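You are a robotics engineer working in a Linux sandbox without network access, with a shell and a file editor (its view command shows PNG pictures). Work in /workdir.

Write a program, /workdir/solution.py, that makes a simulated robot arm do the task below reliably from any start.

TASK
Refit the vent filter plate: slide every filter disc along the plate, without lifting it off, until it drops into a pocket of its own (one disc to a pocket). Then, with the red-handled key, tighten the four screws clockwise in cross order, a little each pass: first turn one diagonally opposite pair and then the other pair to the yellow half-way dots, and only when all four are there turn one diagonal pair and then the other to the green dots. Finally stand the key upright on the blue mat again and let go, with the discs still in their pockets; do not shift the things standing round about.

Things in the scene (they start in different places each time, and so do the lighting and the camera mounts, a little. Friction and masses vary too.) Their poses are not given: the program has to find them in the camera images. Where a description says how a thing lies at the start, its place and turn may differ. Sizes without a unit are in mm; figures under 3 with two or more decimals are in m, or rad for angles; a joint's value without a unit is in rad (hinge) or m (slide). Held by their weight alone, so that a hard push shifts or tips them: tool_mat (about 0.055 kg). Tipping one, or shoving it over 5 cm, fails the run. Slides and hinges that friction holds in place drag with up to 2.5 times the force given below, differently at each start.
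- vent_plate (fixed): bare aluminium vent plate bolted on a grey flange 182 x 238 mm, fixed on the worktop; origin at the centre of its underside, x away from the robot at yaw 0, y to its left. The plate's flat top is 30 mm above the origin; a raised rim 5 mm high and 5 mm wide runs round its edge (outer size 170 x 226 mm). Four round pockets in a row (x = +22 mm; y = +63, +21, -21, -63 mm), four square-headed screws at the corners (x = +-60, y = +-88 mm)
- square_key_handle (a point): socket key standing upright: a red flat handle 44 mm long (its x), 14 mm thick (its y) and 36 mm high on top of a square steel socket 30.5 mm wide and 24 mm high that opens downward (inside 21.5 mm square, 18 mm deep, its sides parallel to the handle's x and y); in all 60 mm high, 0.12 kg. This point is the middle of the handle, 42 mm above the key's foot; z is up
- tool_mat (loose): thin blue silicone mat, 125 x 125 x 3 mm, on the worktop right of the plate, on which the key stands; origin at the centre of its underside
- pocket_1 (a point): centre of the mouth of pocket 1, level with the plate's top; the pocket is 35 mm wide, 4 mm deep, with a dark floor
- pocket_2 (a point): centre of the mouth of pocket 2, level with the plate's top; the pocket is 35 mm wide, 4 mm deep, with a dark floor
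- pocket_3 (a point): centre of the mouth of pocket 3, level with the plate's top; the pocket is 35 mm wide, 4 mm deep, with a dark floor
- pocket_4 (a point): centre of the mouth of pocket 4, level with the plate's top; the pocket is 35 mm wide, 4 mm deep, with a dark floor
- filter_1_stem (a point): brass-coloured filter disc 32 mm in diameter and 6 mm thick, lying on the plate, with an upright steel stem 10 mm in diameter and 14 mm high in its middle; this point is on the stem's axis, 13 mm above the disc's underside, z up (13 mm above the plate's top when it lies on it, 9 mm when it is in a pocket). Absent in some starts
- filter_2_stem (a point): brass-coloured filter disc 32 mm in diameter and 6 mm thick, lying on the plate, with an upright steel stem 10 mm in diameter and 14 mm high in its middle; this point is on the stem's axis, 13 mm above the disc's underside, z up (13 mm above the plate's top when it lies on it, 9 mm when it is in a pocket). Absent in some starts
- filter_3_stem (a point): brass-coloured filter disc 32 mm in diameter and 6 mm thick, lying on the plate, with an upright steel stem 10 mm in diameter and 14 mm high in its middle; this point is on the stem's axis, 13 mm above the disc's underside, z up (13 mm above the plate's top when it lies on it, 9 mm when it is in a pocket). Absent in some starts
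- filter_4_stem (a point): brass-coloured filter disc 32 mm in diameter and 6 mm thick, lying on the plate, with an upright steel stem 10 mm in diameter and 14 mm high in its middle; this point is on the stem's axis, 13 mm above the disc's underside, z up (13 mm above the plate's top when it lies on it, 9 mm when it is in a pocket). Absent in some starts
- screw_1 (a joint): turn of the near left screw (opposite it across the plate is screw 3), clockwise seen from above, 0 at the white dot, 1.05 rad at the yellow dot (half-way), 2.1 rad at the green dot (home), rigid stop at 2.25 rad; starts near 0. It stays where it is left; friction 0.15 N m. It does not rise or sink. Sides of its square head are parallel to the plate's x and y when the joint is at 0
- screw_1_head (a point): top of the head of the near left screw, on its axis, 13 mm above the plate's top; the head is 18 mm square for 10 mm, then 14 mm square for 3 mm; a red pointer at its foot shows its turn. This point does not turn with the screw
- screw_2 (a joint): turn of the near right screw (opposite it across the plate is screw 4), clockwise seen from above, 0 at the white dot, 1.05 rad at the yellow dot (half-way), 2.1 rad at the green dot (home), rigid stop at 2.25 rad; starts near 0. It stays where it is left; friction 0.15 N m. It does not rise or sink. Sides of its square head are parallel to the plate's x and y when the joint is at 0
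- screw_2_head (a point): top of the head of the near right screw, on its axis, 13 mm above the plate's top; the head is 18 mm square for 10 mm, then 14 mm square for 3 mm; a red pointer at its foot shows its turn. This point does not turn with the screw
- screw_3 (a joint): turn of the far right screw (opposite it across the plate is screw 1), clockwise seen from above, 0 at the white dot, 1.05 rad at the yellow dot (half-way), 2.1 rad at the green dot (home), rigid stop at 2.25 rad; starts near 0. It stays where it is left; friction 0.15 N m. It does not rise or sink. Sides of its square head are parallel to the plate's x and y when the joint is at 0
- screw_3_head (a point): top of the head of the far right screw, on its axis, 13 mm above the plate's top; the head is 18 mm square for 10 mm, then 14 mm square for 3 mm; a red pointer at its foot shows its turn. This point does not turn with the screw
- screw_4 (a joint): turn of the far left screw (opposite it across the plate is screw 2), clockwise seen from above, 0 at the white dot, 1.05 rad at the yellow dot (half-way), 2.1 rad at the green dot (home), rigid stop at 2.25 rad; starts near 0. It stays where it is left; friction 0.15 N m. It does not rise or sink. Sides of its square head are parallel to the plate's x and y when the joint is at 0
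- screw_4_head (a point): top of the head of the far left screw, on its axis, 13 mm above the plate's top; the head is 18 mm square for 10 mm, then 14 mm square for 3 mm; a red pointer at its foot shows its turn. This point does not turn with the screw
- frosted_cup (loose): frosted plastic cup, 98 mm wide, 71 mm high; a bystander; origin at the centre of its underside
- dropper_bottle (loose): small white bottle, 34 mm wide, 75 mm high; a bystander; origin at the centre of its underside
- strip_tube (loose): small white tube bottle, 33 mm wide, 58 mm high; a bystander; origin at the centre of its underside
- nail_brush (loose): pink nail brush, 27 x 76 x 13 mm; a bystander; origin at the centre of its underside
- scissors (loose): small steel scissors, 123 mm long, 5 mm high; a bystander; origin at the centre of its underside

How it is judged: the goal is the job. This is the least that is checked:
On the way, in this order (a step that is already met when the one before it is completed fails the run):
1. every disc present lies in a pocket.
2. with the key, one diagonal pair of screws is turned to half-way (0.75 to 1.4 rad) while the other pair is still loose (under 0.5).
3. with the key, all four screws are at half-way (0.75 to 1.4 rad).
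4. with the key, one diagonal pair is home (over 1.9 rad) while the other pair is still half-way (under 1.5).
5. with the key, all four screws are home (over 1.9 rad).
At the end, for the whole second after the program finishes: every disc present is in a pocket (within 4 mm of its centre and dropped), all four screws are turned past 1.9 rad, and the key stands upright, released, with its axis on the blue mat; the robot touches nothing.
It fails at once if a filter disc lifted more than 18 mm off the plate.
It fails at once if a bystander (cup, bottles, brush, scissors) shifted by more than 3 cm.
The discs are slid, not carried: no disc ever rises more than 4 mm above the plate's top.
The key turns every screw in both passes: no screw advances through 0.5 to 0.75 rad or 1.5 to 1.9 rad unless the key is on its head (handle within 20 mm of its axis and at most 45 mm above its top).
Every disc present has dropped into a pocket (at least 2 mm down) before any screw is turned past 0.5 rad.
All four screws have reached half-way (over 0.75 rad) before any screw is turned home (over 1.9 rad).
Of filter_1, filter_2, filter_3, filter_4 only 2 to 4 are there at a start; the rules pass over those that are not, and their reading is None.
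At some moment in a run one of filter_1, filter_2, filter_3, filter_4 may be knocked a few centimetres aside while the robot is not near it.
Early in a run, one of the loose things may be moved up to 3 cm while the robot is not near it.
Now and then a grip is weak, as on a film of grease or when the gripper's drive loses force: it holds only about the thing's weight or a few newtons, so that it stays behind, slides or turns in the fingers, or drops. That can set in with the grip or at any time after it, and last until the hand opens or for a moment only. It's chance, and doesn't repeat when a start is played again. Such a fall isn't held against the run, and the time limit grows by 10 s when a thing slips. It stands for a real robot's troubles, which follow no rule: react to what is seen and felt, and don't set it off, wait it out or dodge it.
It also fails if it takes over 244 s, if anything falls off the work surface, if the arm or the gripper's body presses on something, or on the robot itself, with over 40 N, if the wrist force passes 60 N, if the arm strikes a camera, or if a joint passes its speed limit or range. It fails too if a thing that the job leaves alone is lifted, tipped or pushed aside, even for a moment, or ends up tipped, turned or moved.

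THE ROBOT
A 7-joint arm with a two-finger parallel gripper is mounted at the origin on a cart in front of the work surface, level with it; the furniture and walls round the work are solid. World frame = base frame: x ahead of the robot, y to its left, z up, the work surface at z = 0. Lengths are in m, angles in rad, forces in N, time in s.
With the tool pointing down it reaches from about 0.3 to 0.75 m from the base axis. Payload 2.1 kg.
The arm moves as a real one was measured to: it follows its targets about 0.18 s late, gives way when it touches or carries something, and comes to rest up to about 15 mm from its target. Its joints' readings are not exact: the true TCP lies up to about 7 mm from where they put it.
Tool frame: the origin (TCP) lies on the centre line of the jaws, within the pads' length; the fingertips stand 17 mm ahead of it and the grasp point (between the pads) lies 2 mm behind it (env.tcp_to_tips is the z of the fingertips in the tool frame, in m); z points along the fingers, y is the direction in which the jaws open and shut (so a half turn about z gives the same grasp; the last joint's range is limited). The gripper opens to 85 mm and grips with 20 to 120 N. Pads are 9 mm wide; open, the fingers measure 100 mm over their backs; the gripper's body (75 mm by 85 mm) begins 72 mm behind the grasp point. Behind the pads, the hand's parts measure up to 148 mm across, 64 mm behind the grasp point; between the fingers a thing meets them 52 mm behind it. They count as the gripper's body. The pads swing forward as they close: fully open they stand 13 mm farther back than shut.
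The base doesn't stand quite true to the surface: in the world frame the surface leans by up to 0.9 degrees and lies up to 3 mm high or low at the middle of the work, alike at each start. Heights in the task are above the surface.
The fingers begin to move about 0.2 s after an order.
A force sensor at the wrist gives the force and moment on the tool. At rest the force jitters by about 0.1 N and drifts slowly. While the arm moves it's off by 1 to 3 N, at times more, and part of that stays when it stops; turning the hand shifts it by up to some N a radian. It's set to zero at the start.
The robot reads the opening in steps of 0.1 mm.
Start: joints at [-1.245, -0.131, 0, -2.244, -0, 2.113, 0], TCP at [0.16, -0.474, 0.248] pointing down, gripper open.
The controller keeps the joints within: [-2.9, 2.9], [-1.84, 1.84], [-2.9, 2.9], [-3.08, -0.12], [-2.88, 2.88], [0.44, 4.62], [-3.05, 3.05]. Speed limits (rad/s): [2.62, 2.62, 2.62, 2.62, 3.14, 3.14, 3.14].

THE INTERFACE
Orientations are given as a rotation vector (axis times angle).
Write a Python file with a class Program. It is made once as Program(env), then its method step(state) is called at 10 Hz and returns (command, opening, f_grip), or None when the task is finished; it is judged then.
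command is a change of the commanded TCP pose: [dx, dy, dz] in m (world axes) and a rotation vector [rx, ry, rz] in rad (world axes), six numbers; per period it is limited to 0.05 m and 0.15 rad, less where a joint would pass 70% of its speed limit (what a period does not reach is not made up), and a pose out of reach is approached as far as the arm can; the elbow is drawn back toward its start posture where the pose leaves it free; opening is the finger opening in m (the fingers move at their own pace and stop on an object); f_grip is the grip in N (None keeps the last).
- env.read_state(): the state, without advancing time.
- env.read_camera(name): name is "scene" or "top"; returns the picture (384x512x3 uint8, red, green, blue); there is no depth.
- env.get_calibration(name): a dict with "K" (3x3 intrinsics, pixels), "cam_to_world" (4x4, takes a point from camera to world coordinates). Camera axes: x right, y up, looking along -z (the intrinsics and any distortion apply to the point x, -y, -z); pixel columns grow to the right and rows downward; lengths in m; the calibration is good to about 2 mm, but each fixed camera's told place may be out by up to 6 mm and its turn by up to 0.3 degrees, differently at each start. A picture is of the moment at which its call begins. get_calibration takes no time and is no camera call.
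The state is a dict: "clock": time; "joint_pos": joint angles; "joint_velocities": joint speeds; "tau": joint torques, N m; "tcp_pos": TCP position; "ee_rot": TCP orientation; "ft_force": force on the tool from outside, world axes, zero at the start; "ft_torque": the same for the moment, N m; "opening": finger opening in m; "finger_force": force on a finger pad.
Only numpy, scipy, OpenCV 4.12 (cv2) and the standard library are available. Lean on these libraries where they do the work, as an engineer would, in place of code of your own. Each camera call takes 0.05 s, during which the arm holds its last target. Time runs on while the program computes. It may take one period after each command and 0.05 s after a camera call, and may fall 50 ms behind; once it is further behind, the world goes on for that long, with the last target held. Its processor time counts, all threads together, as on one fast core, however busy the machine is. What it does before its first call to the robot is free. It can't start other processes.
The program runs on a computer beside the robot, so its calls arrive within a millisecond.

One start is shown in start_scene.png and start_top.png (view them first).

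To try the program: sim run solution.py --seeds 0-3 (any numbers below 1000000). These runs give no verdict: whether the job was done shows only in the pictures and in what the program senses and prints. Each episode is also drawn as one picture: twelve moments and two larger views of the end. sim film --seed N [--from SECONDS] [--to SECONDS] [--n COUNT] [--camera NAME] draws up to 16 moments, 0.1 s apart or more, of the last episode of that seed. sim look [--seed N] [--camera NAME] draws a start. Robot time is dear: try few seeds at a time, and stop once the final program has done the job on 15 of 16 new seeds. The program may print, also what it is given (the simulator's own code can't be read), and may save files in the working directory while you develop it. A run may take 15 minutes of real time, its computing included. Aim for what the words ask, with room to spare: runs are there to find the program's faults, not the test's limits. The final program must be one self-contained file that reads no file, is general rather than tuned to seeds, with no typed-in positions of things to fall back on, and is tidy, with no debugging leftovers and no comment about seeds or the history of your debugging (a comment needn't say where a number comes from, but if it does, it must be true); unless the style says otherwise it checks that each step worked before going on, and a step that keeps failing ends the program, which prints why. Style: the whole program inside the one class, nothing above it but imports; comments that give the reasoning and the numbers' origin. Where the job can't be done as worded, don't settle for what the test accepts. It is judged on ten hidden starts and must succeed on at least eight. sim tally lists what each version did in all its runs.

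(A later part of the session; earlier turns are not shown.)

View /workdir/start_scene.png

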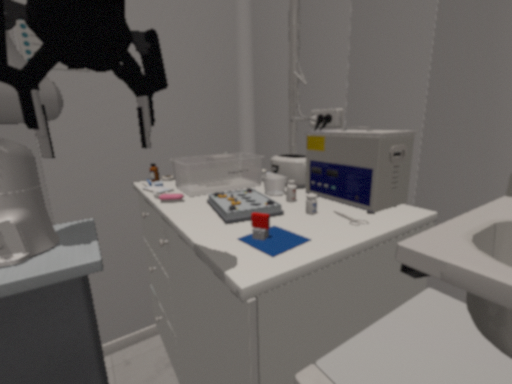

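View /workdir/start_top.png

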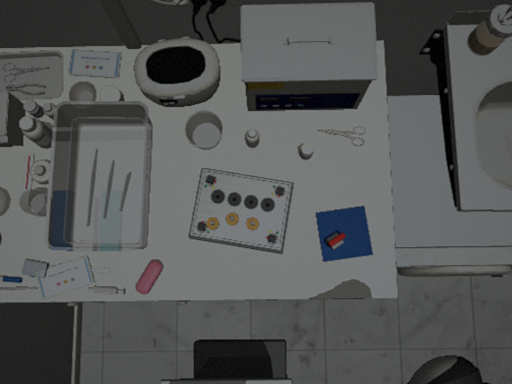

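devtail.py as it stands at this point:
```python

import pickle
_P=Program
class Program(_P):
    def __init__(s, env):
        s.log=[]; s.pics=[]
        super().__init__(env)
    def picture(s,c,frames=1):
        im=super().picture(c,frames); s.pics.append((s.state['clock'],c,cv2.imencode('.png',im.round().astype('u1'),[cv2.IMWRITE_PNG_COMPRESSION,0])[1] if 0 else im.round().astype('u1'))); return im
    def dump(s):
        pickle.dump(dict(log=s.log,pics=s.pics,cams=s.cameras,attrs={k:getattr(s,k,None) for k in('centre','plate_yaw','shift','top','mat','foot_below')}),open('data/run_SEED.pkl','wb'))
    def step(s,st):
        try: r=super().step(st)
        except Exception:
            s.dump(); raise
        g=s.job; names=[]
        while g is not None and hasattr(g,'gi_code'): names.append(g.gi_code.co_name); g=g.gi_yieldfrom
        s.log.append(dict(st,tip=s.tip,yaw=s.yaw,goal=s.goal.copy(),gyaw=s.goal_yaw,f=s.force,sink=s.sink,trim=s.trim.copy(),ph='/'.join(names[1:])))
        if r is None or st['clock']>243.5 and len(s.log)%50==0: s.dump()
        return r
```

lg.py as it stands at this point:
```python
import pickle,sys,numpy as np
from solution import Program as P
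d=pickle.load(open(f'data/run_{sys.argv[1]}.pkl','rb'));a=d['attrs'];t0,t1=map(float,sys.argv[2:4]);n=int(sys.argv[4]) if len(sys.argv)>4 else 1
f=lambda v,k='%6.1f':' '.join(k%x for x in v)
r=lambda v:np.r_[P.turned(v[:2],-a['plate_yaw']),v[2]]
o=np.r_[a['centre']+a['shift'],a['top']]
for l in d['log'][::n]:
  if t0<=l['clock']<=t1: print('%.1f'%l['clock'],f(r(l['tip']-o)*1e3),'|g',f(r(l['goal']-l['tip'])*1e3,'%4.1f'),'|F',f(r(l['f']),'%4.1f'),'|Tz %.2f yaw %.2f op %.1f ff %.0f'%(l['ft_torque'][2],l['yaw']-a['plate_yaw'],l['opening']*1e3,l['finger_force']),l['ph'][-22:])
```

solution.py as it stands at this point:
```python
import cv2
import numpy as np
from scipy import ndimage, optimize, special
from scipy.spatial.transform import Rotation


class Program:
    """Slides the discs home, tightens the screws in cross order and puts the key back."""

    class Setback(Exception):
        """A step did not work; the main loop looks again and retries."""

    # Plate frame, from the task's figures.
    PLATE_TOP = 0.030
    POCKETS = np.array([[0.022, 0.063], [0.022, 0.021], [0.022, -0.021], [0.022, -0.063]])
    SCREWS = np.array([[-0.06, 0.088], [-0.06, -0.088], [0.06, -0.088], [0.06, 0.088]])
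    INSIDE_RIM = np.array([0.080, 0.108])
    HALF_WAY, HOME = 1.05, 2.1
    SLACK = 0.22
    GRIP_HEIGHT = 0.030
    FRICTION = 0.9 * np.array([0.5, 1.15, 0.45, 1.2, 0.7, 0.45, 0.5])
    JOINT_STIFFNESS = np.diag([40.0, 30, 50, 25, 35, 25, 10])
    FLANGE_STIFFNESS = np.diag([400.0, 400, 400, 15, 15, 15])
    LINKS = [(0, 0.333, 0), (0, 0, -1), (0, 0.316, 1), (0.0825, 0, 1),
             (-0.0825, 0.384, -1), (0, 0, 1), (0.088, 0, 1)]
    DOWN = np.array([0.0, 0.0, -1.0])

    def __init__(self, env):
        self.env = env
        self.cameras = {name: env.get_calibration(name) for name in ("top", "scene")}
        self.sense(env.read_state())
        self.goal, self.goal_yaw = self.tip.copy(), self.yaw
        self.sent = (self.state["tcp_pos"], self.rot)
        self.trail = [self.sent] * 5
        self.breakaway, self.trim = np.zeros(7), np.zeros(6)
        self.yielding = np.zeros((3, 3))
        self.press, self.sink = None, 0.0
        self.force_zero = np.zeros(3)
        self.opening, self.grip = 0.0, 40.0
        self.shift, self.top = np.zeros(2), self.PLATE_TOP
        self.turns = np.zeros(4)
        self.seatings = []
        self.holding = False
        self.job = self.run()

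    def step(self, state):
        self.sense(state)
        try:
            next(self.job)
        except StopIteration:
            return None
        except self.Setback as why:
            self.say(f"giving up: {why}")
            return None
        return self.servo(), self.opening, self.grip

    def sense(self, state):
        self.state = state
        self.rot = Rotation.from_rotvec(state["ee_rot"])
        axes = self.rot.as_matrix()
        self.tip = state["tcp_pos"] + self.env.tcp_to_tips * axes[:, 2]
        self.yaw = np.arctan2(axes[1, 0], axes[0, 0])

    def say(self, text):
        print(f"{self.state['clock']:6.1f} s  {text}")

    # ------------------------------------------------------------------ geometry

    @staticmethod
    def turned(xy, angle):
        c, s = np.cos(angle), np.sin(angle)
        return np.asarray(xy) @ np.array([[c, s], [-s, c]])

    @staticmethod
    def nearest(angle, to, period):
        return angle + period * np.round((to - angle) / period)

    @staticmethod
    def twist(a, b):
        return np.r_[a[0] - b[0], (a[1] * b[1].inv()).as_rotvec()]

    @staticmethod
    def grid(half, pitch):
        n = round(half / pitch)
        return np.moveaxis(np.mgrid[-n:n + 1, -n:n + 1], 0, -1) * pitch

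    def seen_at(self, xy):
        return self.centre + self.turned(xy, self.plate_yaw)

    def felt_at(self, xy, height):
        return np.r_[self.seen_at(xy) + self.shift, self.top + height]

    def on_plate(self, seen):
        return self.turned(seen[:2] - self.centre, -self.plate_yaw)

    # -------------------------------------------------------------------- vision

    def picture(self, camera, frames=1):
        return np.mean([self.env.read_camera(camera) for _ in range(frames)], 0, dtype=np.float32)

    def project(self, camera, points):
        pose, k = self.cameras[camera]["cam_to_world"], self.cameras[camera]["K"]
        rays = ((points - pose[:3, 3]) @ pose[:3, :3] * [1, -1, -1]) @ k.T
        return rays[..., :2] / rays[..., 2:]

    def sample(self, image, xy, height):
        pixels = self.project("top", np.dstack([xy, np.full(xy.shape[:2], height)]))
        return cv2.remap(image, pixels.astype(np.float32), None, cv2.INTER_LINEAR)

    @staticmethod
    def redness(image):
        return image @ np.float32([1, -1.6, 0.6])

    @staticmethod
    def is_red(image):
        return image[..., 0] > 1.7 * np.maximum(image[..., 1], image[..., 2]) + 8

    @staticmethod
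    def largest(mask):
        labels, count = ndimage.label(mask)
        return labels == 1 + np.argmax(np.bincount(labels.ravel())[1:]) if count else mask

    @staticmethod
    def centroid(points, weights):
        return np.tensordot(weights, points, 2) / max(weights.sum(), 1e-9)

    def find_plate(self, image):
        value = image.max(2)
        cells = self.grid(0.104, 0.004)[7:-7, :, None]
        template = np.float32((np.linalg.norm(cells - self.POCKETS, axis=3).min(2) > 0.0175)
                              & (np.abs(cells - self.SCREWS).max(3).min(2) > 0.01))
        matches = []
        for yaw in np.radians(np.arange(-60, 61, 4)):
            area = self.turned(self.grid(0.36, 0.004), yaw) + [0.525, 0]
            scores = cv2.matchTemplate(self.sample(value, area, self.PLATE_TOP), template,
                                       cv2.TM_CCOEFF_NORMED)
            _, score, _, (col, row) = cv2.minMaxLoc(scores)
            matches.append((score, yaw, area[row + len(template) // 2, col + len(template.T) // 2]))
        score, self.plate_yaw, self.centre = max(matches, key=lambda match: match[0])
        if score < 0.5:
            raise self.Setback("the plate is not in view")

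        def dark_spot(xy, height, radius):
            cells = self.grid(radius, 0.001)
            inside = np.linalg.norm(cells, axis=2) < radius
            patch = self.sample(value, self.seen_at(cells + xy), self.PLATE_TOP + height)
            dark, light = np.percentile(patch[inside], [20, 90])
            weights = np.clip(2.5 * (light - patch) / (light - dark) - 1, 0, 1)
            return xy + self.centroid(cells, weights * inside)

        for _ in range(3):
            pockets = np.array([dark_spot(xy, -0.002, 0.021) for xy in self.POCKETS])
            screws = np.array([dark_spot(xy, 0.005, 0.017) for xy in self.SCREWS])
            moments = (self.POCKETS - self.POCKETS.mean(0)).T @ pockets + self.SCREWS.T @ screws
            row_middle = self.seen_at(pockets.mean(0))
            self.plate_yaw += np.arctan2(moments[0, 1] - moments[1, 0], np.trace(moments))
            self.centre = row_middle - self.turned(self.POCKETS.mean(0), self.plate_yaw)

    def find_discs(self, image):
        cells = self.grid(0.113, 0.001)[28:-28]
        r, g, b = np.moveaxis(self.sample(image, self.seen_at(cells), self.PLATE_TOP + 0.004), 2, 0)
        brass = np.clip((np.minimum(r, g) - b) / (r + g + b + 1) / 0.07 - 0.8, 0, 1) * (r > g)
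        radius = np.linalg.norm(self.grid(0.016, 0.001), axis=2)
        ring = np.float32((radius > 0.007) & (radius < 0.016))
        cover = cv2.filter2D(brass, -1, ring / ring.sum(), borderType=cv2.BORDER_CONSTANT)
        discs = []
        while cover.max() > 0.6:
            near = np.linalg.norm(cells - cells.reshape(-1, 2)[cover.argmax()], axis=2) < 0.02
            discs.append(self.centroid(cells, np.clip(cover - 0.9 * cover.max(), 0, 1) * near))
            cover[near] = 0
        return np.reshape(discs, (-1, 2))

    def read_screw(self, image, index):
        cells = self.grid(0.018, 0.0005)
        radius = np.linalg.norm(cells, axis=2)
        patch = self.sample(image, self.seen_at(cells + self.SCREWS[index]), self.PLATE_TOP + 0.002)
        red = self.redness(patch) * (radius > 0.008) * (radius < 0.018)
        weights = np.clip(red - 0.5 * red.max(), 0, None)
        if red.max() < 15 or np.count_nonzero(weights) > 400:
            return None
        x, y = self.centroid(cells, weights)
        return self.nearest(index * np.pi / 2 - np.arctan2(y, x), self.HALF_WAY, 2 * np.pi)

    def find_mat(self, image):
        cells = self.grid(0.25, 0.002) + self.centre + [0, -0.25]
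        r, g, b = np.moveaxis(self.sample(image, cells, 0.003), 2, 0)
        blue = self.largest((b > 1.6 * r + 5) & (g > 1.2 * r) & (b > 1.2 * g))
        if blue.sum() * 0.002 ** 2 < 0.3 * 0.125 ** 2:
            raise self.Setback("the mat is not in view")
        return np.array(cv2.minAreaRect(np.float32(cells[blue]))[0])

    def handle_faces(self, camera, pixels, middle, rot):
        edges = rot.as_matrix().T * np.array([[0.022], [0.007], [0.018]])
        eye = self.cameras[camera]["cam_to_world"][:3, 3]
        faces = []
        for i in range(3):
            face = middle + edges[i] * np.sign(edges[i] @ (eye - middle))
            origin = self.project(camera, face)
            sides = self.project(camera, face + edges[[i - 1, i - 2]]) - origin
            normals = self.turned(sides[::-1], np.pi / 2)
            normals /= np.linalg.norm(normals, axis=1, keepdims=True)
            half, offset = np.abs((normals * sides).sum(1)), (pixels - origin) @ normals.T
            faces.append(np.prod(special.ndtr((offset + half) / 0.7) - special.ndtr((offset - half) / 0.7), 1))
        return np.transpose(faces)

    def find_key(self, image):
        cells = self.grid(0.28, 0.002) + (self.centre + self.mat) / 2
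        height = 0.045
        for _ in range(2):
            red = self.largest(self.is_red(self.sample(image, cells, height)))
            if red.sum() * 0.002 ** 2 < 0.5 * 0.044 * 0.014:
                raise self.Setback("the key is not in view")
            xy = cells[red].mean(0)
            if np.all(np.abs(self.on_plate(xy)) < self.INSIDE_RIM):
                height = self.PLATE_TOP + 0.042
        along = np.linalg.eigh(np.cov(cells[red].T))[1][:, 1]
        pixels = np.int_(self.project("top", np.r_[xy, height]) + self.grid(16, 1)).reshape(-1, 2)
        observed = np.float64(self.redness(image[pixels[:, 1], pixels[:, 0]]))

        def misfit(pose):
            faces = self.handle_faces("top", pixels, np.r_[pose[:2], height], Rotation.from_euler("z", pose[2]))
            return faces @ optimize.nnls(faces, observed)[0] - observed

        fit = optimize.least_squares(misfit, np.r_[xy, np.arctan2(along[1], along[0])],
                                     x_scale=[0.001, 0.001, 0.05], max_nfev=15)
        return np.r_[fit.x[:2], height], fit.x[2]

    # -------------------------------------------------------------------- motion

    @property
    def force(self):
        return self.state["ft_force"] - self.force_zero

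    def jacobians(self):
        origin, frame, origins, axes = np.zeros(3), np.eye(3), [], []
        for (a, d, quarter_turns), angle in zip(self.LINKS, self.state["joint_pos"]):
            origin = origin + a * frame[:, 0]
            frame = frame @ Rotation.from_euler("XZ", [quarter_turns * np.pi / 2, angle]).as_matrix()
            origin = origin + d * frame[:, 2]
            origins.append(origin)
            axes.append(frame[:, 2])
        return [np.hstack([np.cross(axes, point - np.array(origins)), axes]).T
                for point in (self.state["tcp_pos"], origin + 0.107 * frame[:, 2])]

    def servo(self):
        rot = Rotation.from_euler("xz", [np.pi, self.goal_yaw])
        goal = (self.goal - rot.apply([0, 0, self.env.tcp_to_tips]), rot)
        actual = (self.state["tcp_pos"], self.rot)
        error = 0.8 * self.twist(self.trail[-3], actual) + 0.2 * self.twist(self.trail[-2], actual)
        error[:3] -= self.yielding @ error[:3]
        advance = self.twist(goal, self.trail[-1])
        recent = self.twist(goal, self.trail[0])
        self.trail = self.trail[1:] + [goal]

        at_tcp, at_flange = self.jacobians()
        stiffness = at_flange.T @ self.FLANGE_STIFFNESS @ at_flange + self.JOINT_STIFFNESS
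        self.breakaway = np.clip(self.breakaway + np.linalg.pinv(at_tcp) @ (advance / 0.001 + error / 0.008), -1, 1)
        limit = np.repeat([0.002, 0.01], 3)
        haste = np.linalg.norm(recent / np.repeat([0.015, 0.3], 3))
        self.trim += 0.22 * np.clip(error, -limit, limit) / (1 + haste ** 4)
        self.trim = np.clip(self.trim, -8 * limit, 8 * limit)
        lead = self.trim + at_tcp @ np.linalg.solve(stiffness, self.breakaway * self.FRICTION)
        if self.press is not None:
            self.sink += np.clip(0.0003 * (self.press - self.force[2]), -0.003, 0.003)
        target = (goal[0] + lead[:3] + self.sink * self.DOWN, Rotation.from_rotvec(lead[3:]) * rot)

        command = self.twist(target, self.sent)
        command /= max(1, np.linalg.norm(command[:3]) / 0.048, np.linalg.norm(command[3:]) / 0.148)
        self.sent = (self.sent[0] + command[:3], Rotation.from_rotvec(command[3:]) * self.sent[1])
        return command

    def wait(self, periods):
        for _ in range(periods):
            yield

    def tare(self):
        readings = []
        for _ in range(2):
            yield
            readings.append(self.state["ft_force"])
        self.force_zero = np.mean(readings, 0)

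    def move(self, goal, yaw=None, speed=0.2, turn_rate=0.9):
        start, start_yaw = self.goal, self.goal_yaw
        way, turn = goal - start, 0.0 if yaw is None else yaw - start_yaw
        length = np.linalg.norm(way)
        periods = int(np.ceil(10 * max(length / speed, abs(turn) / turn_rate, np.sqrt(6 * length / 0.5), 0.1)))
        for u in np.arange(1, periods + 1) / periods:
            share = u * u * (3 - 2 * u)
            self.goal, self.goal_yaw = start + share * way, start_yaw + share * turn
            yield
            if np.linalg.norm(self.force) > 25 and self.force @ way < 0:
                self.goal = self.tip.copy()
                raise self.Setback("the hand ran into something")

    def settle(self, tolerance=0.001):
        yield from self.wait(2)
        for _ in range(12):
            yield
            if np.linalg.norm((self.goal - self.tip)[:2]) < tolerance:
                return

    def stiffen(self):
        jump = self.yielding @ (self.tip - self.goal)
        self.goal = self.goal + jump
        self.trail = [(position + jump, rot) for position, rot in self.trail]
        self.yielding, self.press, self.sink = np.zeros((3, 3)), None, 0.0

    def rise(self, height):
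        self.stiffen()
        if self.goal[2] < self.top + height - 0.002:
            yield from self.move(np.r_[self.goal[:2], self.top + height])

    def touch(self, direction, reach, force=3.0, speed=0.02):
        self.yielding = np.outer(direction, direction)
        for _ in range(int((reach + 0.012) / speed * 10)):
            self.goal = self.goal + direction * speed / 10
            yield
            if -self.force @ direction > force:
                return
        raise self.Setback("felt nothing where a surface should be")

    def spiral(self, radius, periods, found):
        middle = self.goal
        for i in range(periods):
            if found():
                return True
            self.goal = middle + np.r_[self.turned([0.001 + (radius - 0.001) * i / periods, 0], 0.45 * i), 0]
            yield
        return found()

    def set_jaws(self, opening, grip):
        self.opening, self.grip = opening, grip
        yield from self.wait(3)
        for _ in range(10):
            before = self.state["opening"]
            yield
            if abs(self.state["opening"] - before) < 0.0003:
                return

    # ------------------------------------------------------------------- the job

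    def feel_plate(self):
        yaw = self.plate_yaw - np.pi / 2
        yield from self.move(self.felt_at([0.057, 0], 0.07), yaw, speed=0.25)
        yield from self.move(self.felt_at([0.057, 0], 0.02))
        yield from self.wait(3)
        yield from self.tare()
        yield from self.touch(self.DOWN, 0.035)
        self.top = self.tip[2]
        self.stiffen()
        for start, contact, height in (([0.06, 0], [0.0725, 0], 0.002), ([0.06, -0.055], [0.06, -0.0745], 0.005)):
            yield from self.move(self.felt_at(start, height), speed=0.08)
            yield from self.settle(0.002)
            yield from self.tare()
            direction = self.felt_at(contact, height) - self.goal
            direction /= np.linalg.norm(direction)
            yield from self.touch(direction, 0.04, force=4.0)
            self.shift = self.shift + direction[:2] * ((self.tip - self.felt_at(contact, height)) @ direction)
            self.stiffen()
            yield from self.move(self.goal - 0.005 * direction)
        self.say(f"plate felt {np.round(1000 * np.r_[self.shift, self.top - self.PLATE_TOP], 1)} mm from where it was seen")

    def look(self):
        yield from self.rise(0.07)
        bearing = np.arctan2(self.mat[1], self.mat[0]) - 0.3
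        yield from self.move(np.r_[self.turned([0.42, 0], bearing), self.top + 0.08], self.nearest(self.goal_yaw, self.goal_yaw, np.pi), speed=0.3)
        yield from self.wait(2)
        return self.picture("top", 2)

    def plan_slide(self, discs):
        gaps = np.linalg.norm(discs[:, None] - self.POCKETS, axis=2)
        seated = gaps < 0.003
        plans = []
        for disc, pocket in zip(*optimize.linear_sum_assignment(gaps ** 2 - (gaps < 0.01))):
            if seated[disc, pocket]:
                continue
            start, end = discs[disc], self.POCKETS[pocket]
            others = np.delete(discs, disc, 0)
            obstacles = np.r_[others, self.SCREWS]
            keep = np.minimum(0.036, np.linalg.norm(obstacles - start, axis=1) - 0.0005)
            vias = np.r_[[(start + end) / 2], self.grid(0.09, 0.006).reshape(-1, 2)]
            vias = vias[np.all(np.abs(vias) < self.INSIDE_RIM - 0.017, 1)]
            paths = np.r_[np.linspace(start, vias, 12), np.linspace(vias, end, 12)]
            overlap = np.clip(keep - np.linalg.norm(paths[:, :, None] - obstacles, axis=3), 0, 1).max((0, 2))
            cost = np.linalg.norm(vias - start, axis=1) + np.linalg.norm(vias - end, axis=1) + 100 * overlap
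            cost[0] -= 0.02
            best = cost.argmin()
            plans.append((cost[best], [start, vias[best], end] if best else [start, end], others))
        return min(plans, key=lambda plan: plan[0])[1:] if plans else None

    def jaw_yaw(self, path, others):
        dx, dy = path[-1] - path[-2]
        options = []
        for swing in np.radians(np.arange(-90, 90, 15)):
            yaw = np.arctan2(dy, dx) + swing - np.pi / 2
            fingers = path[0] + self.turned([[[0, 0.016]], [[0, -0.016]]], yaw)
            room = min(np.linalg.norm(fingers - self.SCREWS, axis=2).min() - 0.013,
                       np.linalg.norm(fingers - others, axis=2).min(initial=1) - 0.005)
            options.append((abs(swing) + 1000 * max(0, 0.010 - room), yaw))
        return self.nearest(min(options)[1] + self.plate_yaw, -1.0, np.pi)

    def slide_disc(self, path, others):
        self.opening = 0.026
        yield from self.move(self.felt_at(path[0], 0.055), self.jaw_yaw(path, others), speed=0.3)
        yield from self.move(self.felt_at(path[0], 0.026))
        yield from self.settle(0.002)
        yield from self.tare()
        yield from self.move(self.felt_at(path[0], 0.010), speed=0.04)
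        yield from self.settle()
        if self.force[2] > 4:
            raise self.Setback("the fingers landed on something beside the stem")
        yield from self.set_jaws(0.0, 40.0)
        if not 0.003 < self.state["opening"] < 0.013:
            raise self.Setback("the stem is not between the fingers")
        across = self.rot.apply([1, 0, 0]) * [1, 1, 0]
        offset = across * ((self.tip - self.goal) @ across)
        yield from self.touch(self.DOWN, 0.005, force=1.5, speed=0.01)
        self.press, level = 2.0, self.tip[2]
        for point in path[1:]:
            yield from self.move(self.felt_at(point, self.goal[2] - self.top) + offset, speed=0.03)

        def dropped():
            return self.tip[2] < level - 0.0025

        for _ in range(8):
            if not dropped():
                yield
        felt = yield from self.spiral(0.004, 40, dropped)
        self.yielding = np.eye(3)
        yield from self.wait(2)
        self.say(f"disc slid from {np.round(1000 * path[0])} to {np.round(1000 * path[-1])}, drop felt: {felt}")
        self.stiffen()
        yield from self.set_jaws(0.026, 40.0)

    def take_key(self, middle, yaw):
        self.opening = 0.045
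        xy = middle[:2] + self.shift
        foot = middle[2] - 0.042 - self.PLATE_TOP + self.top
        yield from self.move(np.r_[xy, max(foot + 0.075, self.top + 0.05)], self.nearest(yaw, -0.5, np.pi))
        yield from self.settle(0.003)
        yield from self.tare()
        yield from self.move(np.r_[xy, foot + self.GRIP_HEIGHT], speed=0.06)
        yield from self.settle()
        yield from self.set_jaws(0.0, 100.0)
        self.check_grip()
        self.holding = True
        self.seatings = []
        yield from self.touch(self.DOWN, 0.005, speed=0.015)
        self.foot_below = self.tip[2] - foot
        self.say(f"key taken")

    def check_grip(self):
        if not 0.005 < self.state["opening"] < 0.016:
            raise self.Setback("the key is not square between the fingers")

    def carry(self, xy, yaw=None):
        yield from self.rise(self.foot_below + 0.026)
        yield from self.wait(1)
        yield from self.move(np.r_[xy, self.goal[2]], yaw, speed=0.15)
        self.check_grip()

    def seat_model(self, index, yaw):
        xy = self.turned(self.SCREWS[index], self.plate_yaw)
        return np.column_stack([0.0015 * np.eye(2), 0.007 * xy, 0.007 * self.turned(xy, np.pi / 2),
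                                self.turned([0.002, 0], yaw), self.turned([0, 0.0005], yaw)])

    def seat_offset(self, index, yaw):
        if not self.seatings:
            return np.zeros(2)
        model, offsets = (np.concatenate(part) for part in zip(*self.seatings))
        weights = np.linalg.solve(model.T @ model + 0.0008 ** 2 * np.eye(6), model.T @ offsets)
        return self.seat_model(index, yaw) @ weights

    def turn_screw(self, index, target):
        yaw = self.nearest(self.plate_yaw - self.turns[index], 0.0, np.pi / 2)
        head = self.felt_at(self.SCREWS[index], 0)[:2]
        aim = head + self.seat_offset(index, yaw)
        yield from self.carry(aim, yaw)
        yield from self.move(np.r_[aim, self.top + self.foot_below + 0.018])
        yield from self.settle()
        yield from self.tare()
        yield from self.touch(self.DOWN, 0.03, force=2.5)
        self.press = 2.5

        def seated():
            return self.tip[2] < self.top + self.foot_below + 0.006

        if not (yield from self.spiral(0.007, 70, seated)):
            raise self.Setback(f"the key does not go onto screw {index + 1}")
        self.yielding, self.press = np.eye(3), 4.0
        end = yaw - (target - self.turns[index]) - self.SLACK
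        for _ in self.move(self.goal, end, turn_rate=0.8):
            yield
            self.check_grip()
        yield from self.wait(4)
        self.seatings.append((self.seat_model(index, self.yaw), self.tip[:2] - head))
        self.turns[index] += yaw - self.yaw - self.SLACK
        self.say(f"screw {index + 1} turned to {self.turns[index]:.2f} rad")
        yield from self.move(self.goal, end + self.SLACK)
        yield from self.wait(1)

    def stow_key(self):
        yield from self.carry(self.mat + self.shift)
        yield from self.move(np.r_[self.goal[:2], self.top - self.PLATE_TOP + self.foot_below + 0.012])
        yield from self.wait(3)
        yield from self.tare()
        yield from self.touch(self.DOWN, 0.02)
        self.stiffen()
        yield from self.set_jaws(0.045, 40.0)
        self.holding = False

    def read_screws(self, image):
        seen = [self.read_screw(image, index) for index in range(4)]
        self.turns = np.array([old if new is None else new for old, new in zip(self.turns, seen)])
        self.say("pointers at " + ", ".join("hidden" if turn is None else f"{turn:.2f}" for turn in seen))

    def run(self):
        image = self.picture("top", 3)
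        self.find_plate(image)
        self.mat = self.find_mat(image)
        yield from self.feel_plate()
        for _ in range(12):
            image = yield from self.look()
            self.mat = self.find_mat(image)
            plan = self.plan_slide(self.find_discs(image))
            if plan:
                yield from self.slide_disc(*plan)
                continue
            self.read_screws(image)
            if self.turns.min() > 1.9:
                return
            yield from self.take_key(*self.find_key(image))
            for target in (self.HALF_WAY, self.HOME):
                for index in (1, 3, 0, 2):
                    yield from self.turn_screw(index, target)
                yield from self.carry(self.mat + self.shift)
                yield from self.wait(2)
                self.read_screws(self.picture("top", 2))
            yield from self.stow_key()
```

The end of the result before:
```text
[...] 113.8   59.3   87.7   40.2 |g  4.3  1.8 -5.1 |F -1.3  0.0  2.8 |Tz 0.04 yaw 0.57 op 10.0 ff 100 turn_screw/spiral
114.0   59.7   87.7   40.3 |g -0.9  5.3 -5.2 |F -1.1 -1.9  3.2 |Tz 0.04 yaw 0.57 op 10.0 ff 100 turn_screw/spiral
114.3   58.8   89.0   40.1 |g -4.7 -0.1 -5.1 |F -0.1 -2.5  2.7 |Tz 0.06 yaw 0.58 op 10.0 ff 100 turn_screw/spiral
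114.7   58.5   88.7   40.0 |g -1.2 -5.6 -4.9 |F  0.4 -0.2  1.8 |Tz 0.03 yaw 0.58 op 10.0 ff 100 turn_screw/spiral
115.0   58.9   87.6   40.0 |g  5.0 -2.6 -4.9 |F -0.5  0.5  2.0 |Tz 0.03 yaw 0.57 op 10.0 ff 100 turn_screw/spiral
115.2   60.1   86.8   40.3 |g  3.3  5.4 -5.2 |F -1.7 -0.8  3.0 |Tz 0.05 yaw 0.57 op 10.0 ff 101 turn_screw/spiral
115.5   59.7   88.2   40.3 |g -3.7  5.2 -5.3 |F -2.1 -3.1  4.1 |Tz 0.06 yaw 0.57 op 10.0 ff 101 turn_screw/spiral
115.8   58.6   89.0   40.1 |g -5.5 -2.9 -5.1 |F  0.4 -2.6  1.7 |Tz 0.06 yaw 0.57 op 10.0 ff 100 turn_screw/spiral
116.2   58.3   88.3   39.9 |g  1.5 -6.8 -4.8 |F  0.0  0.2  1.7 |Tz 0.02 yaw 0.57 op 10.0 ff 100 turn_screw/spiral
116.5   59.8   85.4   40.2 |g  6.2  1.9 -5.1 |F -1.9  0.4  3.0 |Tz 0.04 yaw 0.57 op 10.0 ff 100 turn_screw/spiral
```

```bash
cd /workdir; cat > ed1.py <<'E'
import re
s=open('solution.py').read()
def rep(a,b):
    global s
    assert s.count(a)==1,(a,s.count(a)); s=s.replace(a,b)
rep("SLACK = 0.22","SLACK = 0.28")
rep("GRIP_HEIGHT = 0.030","GRIP_HEIGHT = 0.029")
rep("[0.5, 1.15, 0.45, 1.2, 0.7, 0.45, 0.5]","[0.4, 1.15, 0.35, 1.2, 0.5, 0.45, 0.5]")
rep("self.shift, self.top = np.zeros(2), self.PLATE_TOP","self.shift = np.zeros(2)\n        self.plane, self.touches = np.array([0, 0, self.PLATE_TOP]), []")
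rep("""        return np.r_[self.seen_at(xy) + self.shift, self.top + height]
""","""        return self.above(self.seen_at(xy) + self.shift, height)

    def above(self, point, height):
        return np.r_[point[:2], self.plane @ np.r_[point[:2], 1] + height]

    def height(self, point):
        return point[2] - self.above(point, 0)[2]
""")
rep("""        if self.goal[2] < self.top + height - 0.002:
            yield from self.move(np.r_[self.goal[:2], self.top + height])""","""        if self.height(self.goal) < height - 0.002:
            yield from self.move(self.above(self.goal, height))""")
rep("0.0003 * (self.press","0.0004 * (self.press")
a=s.index("    def feel_plate"); b=s.index("    def plan_slide")
s=s[:a]+'''    def feel_height(self, xy, margin):
        yield from self.move(self.felt_at(xy, margin))
        yield from self.wait(3)
        yield from self.tare()
        yield from self.touch(self.DOWN, 2 * margin)
        self.touches.append(self.tip)
        self.stiffen()
        middle = np.mean(self.touches, 0)
        spread = self.touches - middle
        lean = np.linalg.lstsq(spread[:, :2], spread[:, 2], rcond=0.1)[0]
        self.plane = np.r_[lean, middle[2] - lean @ middle[:2]]

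    def feel_plate(self):
        self.opening, self.touches = 0.0, []
        yield from self.move(self.felt_at([0.057, 0], 0.07), self.plate_yaw - np.pi / 2, speed=0.25)
        yield from self.feel_height([0.057, 0], 0.02)
        for start, contact, height in (([0.06, 0], [0.073, 0], 0.002), ([0.06, -0.053], [0.06, -0.074], 0.005)):
            yield from self.move(self.felt_at(start, height), speed=0.06)
            yield from self.settle(0.002)
            yield from self.tare()
            direction = self.felt_at(contact, height) - self.goal
            direction /= np.linalg.norm(direction)
            yield from self.touch(direction, 0.04, force=4.0)
            self.shift = self.shift + direction[:2] * ((self.tip - self.felt_at(contact, height)) @ direction)
            self.stiffen()
            yield from self.move(self.goal - 0.005 * direction)
        self.say(f"plate felt {np.round(1000 * self.shift, 1)} mm from where it was seen")

    def feel_lean(self):
        self.opening = 0.0
        for xy, height in (([-0.055, 0.05], 0.055), ([-0.055, -0.05], 0.012)):
            yield from self.rise(height)
            yield from self.move(self.felt_at(xy, height), speed=0.3)
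            yield from self.feel_height(xy, 0.008)
        self.say(f"plate leans by {np.round(np.degrees(self.plane[:2]), 2)} degrees")

    def look(self):
        yield from self.rise(0.075)
        bearing = np.arctan2(self.centre[1], self.centre[0]) - 0.7
        yield from self.move(self.above(self.turned([0.45, 0], bearing), 0.08), speed=0.3)
        yield from self.wait(2)
        return self.picture("top", 2)

'''+s[b:]
rep("self.goal[2] - self.top) + offset","self.height(self.goal)) + offset")
rep("""        self.press, level = 2.0, self.tip[2]
        for point in path[1:]:
            yield from self.move(self.felt_at(point, self.height(self.goal)) + offset, speed=0.03)
""","""        self.press, level = 2.0, self.tip[2]
        pocket = self.felt_at(path[-1], 0)
        for point in path[1:]:
            for _ in self.move(self.felt_at(point, self.height(self.goal)) + offset, speed=0.03):
                yield
                if np.linalg.norm((self.tip - pocket)[:2]) > 0.008:
                    level = self.tip[2]
""")
rep("level - 0.0025","level - 0.002")
a=s.index("    def take_key"); b=s.index("    def seat_model")
s=s[:a]+'''    def take_key(self, middle, yaw):
        self.opening = 0.045
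        xy = middle[:2] + self.shift
        foot = middle[2] - 0.042 - self.PLATE_TOP
        yield from self.move(self.above(xy, max(foot + 0.075, 0.05)), self.nearest(yaw, -0.5, np.pi))
        yield from self.settle(0.003)
        yield from self.tare()
        yield from self.move(self.above(xy, foot + self.GRIP_HEIGHT), speed=0.045)
        yield from self.settle()
        yield from self.set_jaws(0.0, 100.0)
        self.holding, self.seatings = True, []
        self.check_grip()
        yield from self.touch(self.DOWN, 0.005, force=2.0, speed=0.015)
        self.foot_below = self.height(self.tip) - foot
        self.say("key taken")
        self.picture("scene")

    def check_grip(self):
        if not 0.007 < self.state["opening"] < 0.015:
            raise self.Setback("the key is not square between the fingers")

    def carry(self, xy, yaw=None):
        yield from self.rise(self.foot_below + 0.026)
        yield from self.wait(2)
        self.picture("scene")
        for _ in self.move(self.above(xy, self.height(self.goal)), yaw, speed=0.15):
            yield
            self.check_grip()
        self.picture("scene")

'''+s[b:]
a=s.index("    def turn_screw")
s=s[:a]+'''    def turn_screw(self, index, target):
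        yaw = self.nearest(self.plate_yaw - self.turns[index], 0.0, np.pi / 2)
        head = self.felt_at(self.SCREWS[index], 0)[:2]
        aim = head + self.seat_offset(index, yaw)
        yield from self.carry(aim, yaw)
        yield from self.move(self.above(aim, self.foot_below + 0.018))
        yield from self.settle()
        yield from self.tare()
        yield from self.touch(self.DOWN, 0.022, force=2.5)
        self.press = 2.5
        if not (yield from self.spiral(0.007, 70, lambda: self.height(self.tip) < self.foot_below + 0.0075)):
            raise self.Setback(f"the key does not go onto screw {index + 1}")
        self.yielding = np.eye(3)
        self.stiffen()
        self.yielding = np.diag([1.0, 1, 0])
        yield from self.move(self.above(self.goal, self.foot_below + 0.006))
        start = self.turns[index]
        end = yaw - (target - start) - self.SLACK
        torques = []
        for motion in (self.move(self.goal, end, turn_rate=0.7), self.wait(4)):
            for _ in motion:
                yield
                self.check_grip()
                if yaw - self.yaw > self.SLACK:
                    torques.append(self.state["ft_torque"][2])
        if np.median(torques[-6:]) < 0.08:
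            raise self.Setback(f"screw {index + 1} gave no resistance")
        self.seatings.append((self.seat_model(index, self.yaw), self.tip[:2] - head))
        self.turns[index] = start + yaw - self.yaw - self.SLACK
        self.say(f"screw {index + 1} turned to {self.turns[index]:.2f} rad")
        yield from self.move(self.goal, end + 0.8 * self.SLACK)
        yield from self.wait(1)

    def stow_key(self):
        yield from self.carry(self.mat + self.shift)
        yield from self.move(self.above(self.goal, self.foot_below - self.PLATE_TOP + 0.012))
        yield from self.wait(3)
        yield from self.tare()
        yield from self.touch(self.DOWN, 0.02)
        yield from self.let_go()

    def let_go(self):
        self.stiffen()
        yield from self.set_jaws(0.045 if self.holding else 0.026, 40.0)
        self.holding = False

    def read_screws(self, image):
        seen = [self.read_screw(image, index) for index in range(4)]
        self.turns = np.array([old if new is None else new for old, new in zip(self.turns, seen)])
        self.say("pointers at " + ", ".join("hidden" if turn is None else f"{turn:.2f}" for turn in seen))

    def screws_due(self):
        for target, enough in ((self.HALF_WAY, 0.85), (self.HOME, 2.0)):
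            due = [(index, target) for index in (1, 3, 0, 2) if self.turns[index] < enough]
            if due:
                return due
        return []

    def advance(self):
        image = yield from self.look()
        self.mat = self.find_mat(image)
        plan = self.plan_slide(self.find_discs(image))
        if plan:
            yield from self.slide_disc(*plan)
            return False
        if len(self.touches) < 3:
            yield from self.feel_lean()
            return False
        self.read_screws(image)
        key, yaw = self.find_key(image)
        if not self.screws_due() and np.linalg.norm(key[:2] - self.mat) < 0.04:
            return True
        yield from self.take_key(key, yaw)
        while True:
            yield from self.carry(self.mat + self.shift)
            yield from self.wait(2)
            self.read_screws(self.picture("top", 2))
            if not self.screws_due():
                break
            for index, target in self.screws_due():
                yield from self.turn_screw(index, target)
        yield from self.stow_key()
        return False

    def run(self):
        image = self.picture("top", 3)
        self.find_plate(image)
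        yield from self.feel_plate()
        setbacks = 0
        while True:
            try:
                if (yield from self.advance()):
                    return self.say("done")
            except self.Setback as why:
                setbacks += 1
                if setbacks > 2:
                    raise
                self.say(f"retrying: {why}")
                self.goal, self.goal_yaw = self.tip.copy(), self.yaw
                yield from self.let_go()
'''
open('solution.py','w').write(s)
E
python3 ed1.py
sed -i "s/'shift','top'/'shift','plane'/; s/sink=s.sink,/sink=s.sink,sent=s.sent[0],sentr=s.sent[1].as_rotvec(),/" devtail.py
sed -i "s/o=np.r_.*/o=np.r_[a['centre']+a['shift'],0]/; s/r(l\['tip'\]-o)/r(l['tip']-o-[0,0,a['plane']@np.r_[l['tip'][:2],1]])/" lg.py
cat > go.sh <<'E'
#!/bin/bash
for s in "$@"; do cat solution.py devtail.py $EXTRA | sed "s/run_SEED/run_$s/" > dev_$s.py; (sim run dev_$s.py --seeds $s > data/out_$s.txt 2>&1; rm dev_$s.py) & sleep 2; done; wait
for s in "$@"; do cat data/out_$s.txt; done
E
time ./go.sh 1 2 3
```

```text
seed 1: ran (226.65 s, 0.35 s of it while the program computed)
  peaks (forces smoothed over 0.04 s; joint_speed as a share of its limit): {'wrist_N': 8.52, 'joint_speed': 0.44}
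  printed:
      12.2 s  plate felt [ 6.9 -8.9] mm from where it was seen
      22.8 s  disc slid from [-42.  63.] to [22. 63.], drop felt: True
      34.0 s  disc slid from [-47.   5.] to [22. 21.], drop felt: True
      44.9 s  plate leans by [1.02 0.16] degrees
      47.9 s  pointers at 0.13, 0.14, 0.14, 0.21
      52.4 s  key taken
      54.1 s  pointers at 0.13, 0.14, 0.14, 0.21
      60.4 s  screw 2 turned to 1.04 rad
      67.7 s  screw 4 turned to 1.03 rad
      74.7 s  screw 1 turned to 1.04 rad
      82.3 s  screw 3 turned to 1.04 rad
      85.4 s  pointers at 1.01, 0.88, 0.90, 0.90
      92.0 s  screw 2 turned to 2.09 rad
      99.6 s  screw 4 turned to 2.09 rad
     108.3 s  screw 1 turned to 2.10 rad
     116.9 s  retrying: screw 3 gave no resistance
     120.4 s  pointers at 2.07, 1.99, hidden, 1.98
     127.6 s  key taken
     130.4 s  pointers at 2.08, 1.92, 0.92, 1.98
     135.9 s  screw 2 turned to 2.08 rad
     142.3 s  screw 4 turned to 2.08 rad
     149.4 s  screw 3 turned to 2.09 rad
     152.5 s  pointers at 2.07, 2.01, 1.99, 1.98
     159.8 s  screw 4 turned to 2.08 rad
     165.9 s  screw 3 turned to 2.08 rad
     169.0 s  pointers at 2.07, 2.02, 2.01, 1.97
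     174.9 s  screw 4 turned to 2.07 rad
     178.7 s  pointers at 2.07, 2.03, 2.01, 1.99
     184.5 s  screw 4 turned to 2.08 rad
     188.3 s  pointers at 2.07, 2.03, 2.01, 2.00
     194.1 s  screw 4 turned to 2.07 rad
     197.9 s  pointers at 2.08, 2.02, 2.01, 2.00
     203.7 s  pointers at 2.07, 2.02, 2.02, 2.00
     207.9 s  key taken
     209.6 s  pointers at 2.08, 2.04, 2.01, 2.00
     215.4 s  screw 4 turned to 2.07 rad
     219.2 s  pointers at 2.07, 2.04, 2.01, 2.02
     225.0 s  pointers at 2.07, 2.02, 2.01, 2.02
     225.0 s  done
seed 1 drawn, picture: /workdir/pics/film_9_1.png
1 run
seed 2: ran (135.37 s, 0.07 s of it while the program computed)
  peaks (forces smoothed over 0.04 s; joint_speed as a share of its limit): {'wrist_N': 7.43, 'joint_speed': 0.47}
  printed:
      11.2 s  plate felt [-3.2 -4.9] mm from where it was seen
      21.5 s  disc slid from [-19. -28.] to [ 22. -21.], drop felt: True
      32.4 s  disc slid from [-29.  21.] to [22. 21.], drop felt: True
      43.6 s  disc slid from [-40.  62.] to [22. 63.], drop felt: True
      54.9 s  plate leans by [1.06 0.11] degrees
      58.0 s  pointers at 0.17, 0.10, 0.02, 0.09
      63.3 s  key taken
      65.4 s  pointers at 0.17, 0.10, 0.02, 0.10
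      72.2 s  screw 2 turned to 1.04 rad
      80.7 s  screw 4 turned to 1.04 rad
      88.1 s  retrying: screw 1 gave no resistance
      91.9 s  pointers at hidden, 0.96, 0.02, 0.97
      97.7 s  key taken
     100.9 s  pointers at 0.24, 0.96, 0.01, 0.97
     111.3 s  retrying: screw 1 gave no resistance
     115.1 s  pointers at 0.26, 0.96, 0.02, 0.96
     120.1 s  key taken
     123.0 s  pointers at 0.26, 0.95, 0.02, 0.97
     134.1 s  giving up: the key does not go onto screw 1
seed 2 drawn, picture: /workdir/pics/film_10_2.png
1 run
seed 3: ran (135.36 s, 0.16 s of it while the program computed)
  peaks (forces smoothed over 0.04 s; joint_speed as a share of its limit): {'wrist_N': 7.46, 'joint_speed': 0.44}
  printed:
      11.1 s  plate felt [2.  1.9] mm from where it was seen
      21.8 s  disc slid from [-30. -61.] to [ 22. -63.], drop felt: True
      32.6 s  disc slid from [-33.   7.] to [22. 21.], drop felt: True
      43.8 s  plate leans by [1.09 0.1 ] degrees
      46.9 s  pointers at 0.13, 0.14, 0.02, 0.13
      51.5 s  key taken
      53.5 s  pointers at 0.13, 0.16, 0.02, 0.13
      59.6 s  screw 2 turned to 1.04 rad
      67.3 s  screw 4 turned to 1.04 rad
      74.5 s  screw 1 turned to 1.04 rad
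      82.0 s  screw 3 turned to 1.04 rad
      85.0 s  pointers at 1.01, 0.95, 0.92, 0.93
      92.5 s  screw 2 turned to 2.09 rad
     100.3 s  screw 4 turned to 2.09 rad
     107.5 s  screw 1 turned to 2.09 rad
     114.8 s  screw 3 turned to 2.09 rad
     117.8 s  pointers at 2.12, 2.05, 2.02, 1.94
     124.0 s  screw 4 turned to 2.08 rad
     127.7 s  pointers at 2.12, 2.04, 2.01, 2.00
     133.8 s  pointers at 2.12, 2.06, 2.02, 2.01
     133.8 s  done
seed 3 drawn, picture: /workdir/pics/film_11_3.png
1 run

real	9m13.789s
user	0m0.147s
sys	0m0.107s
```

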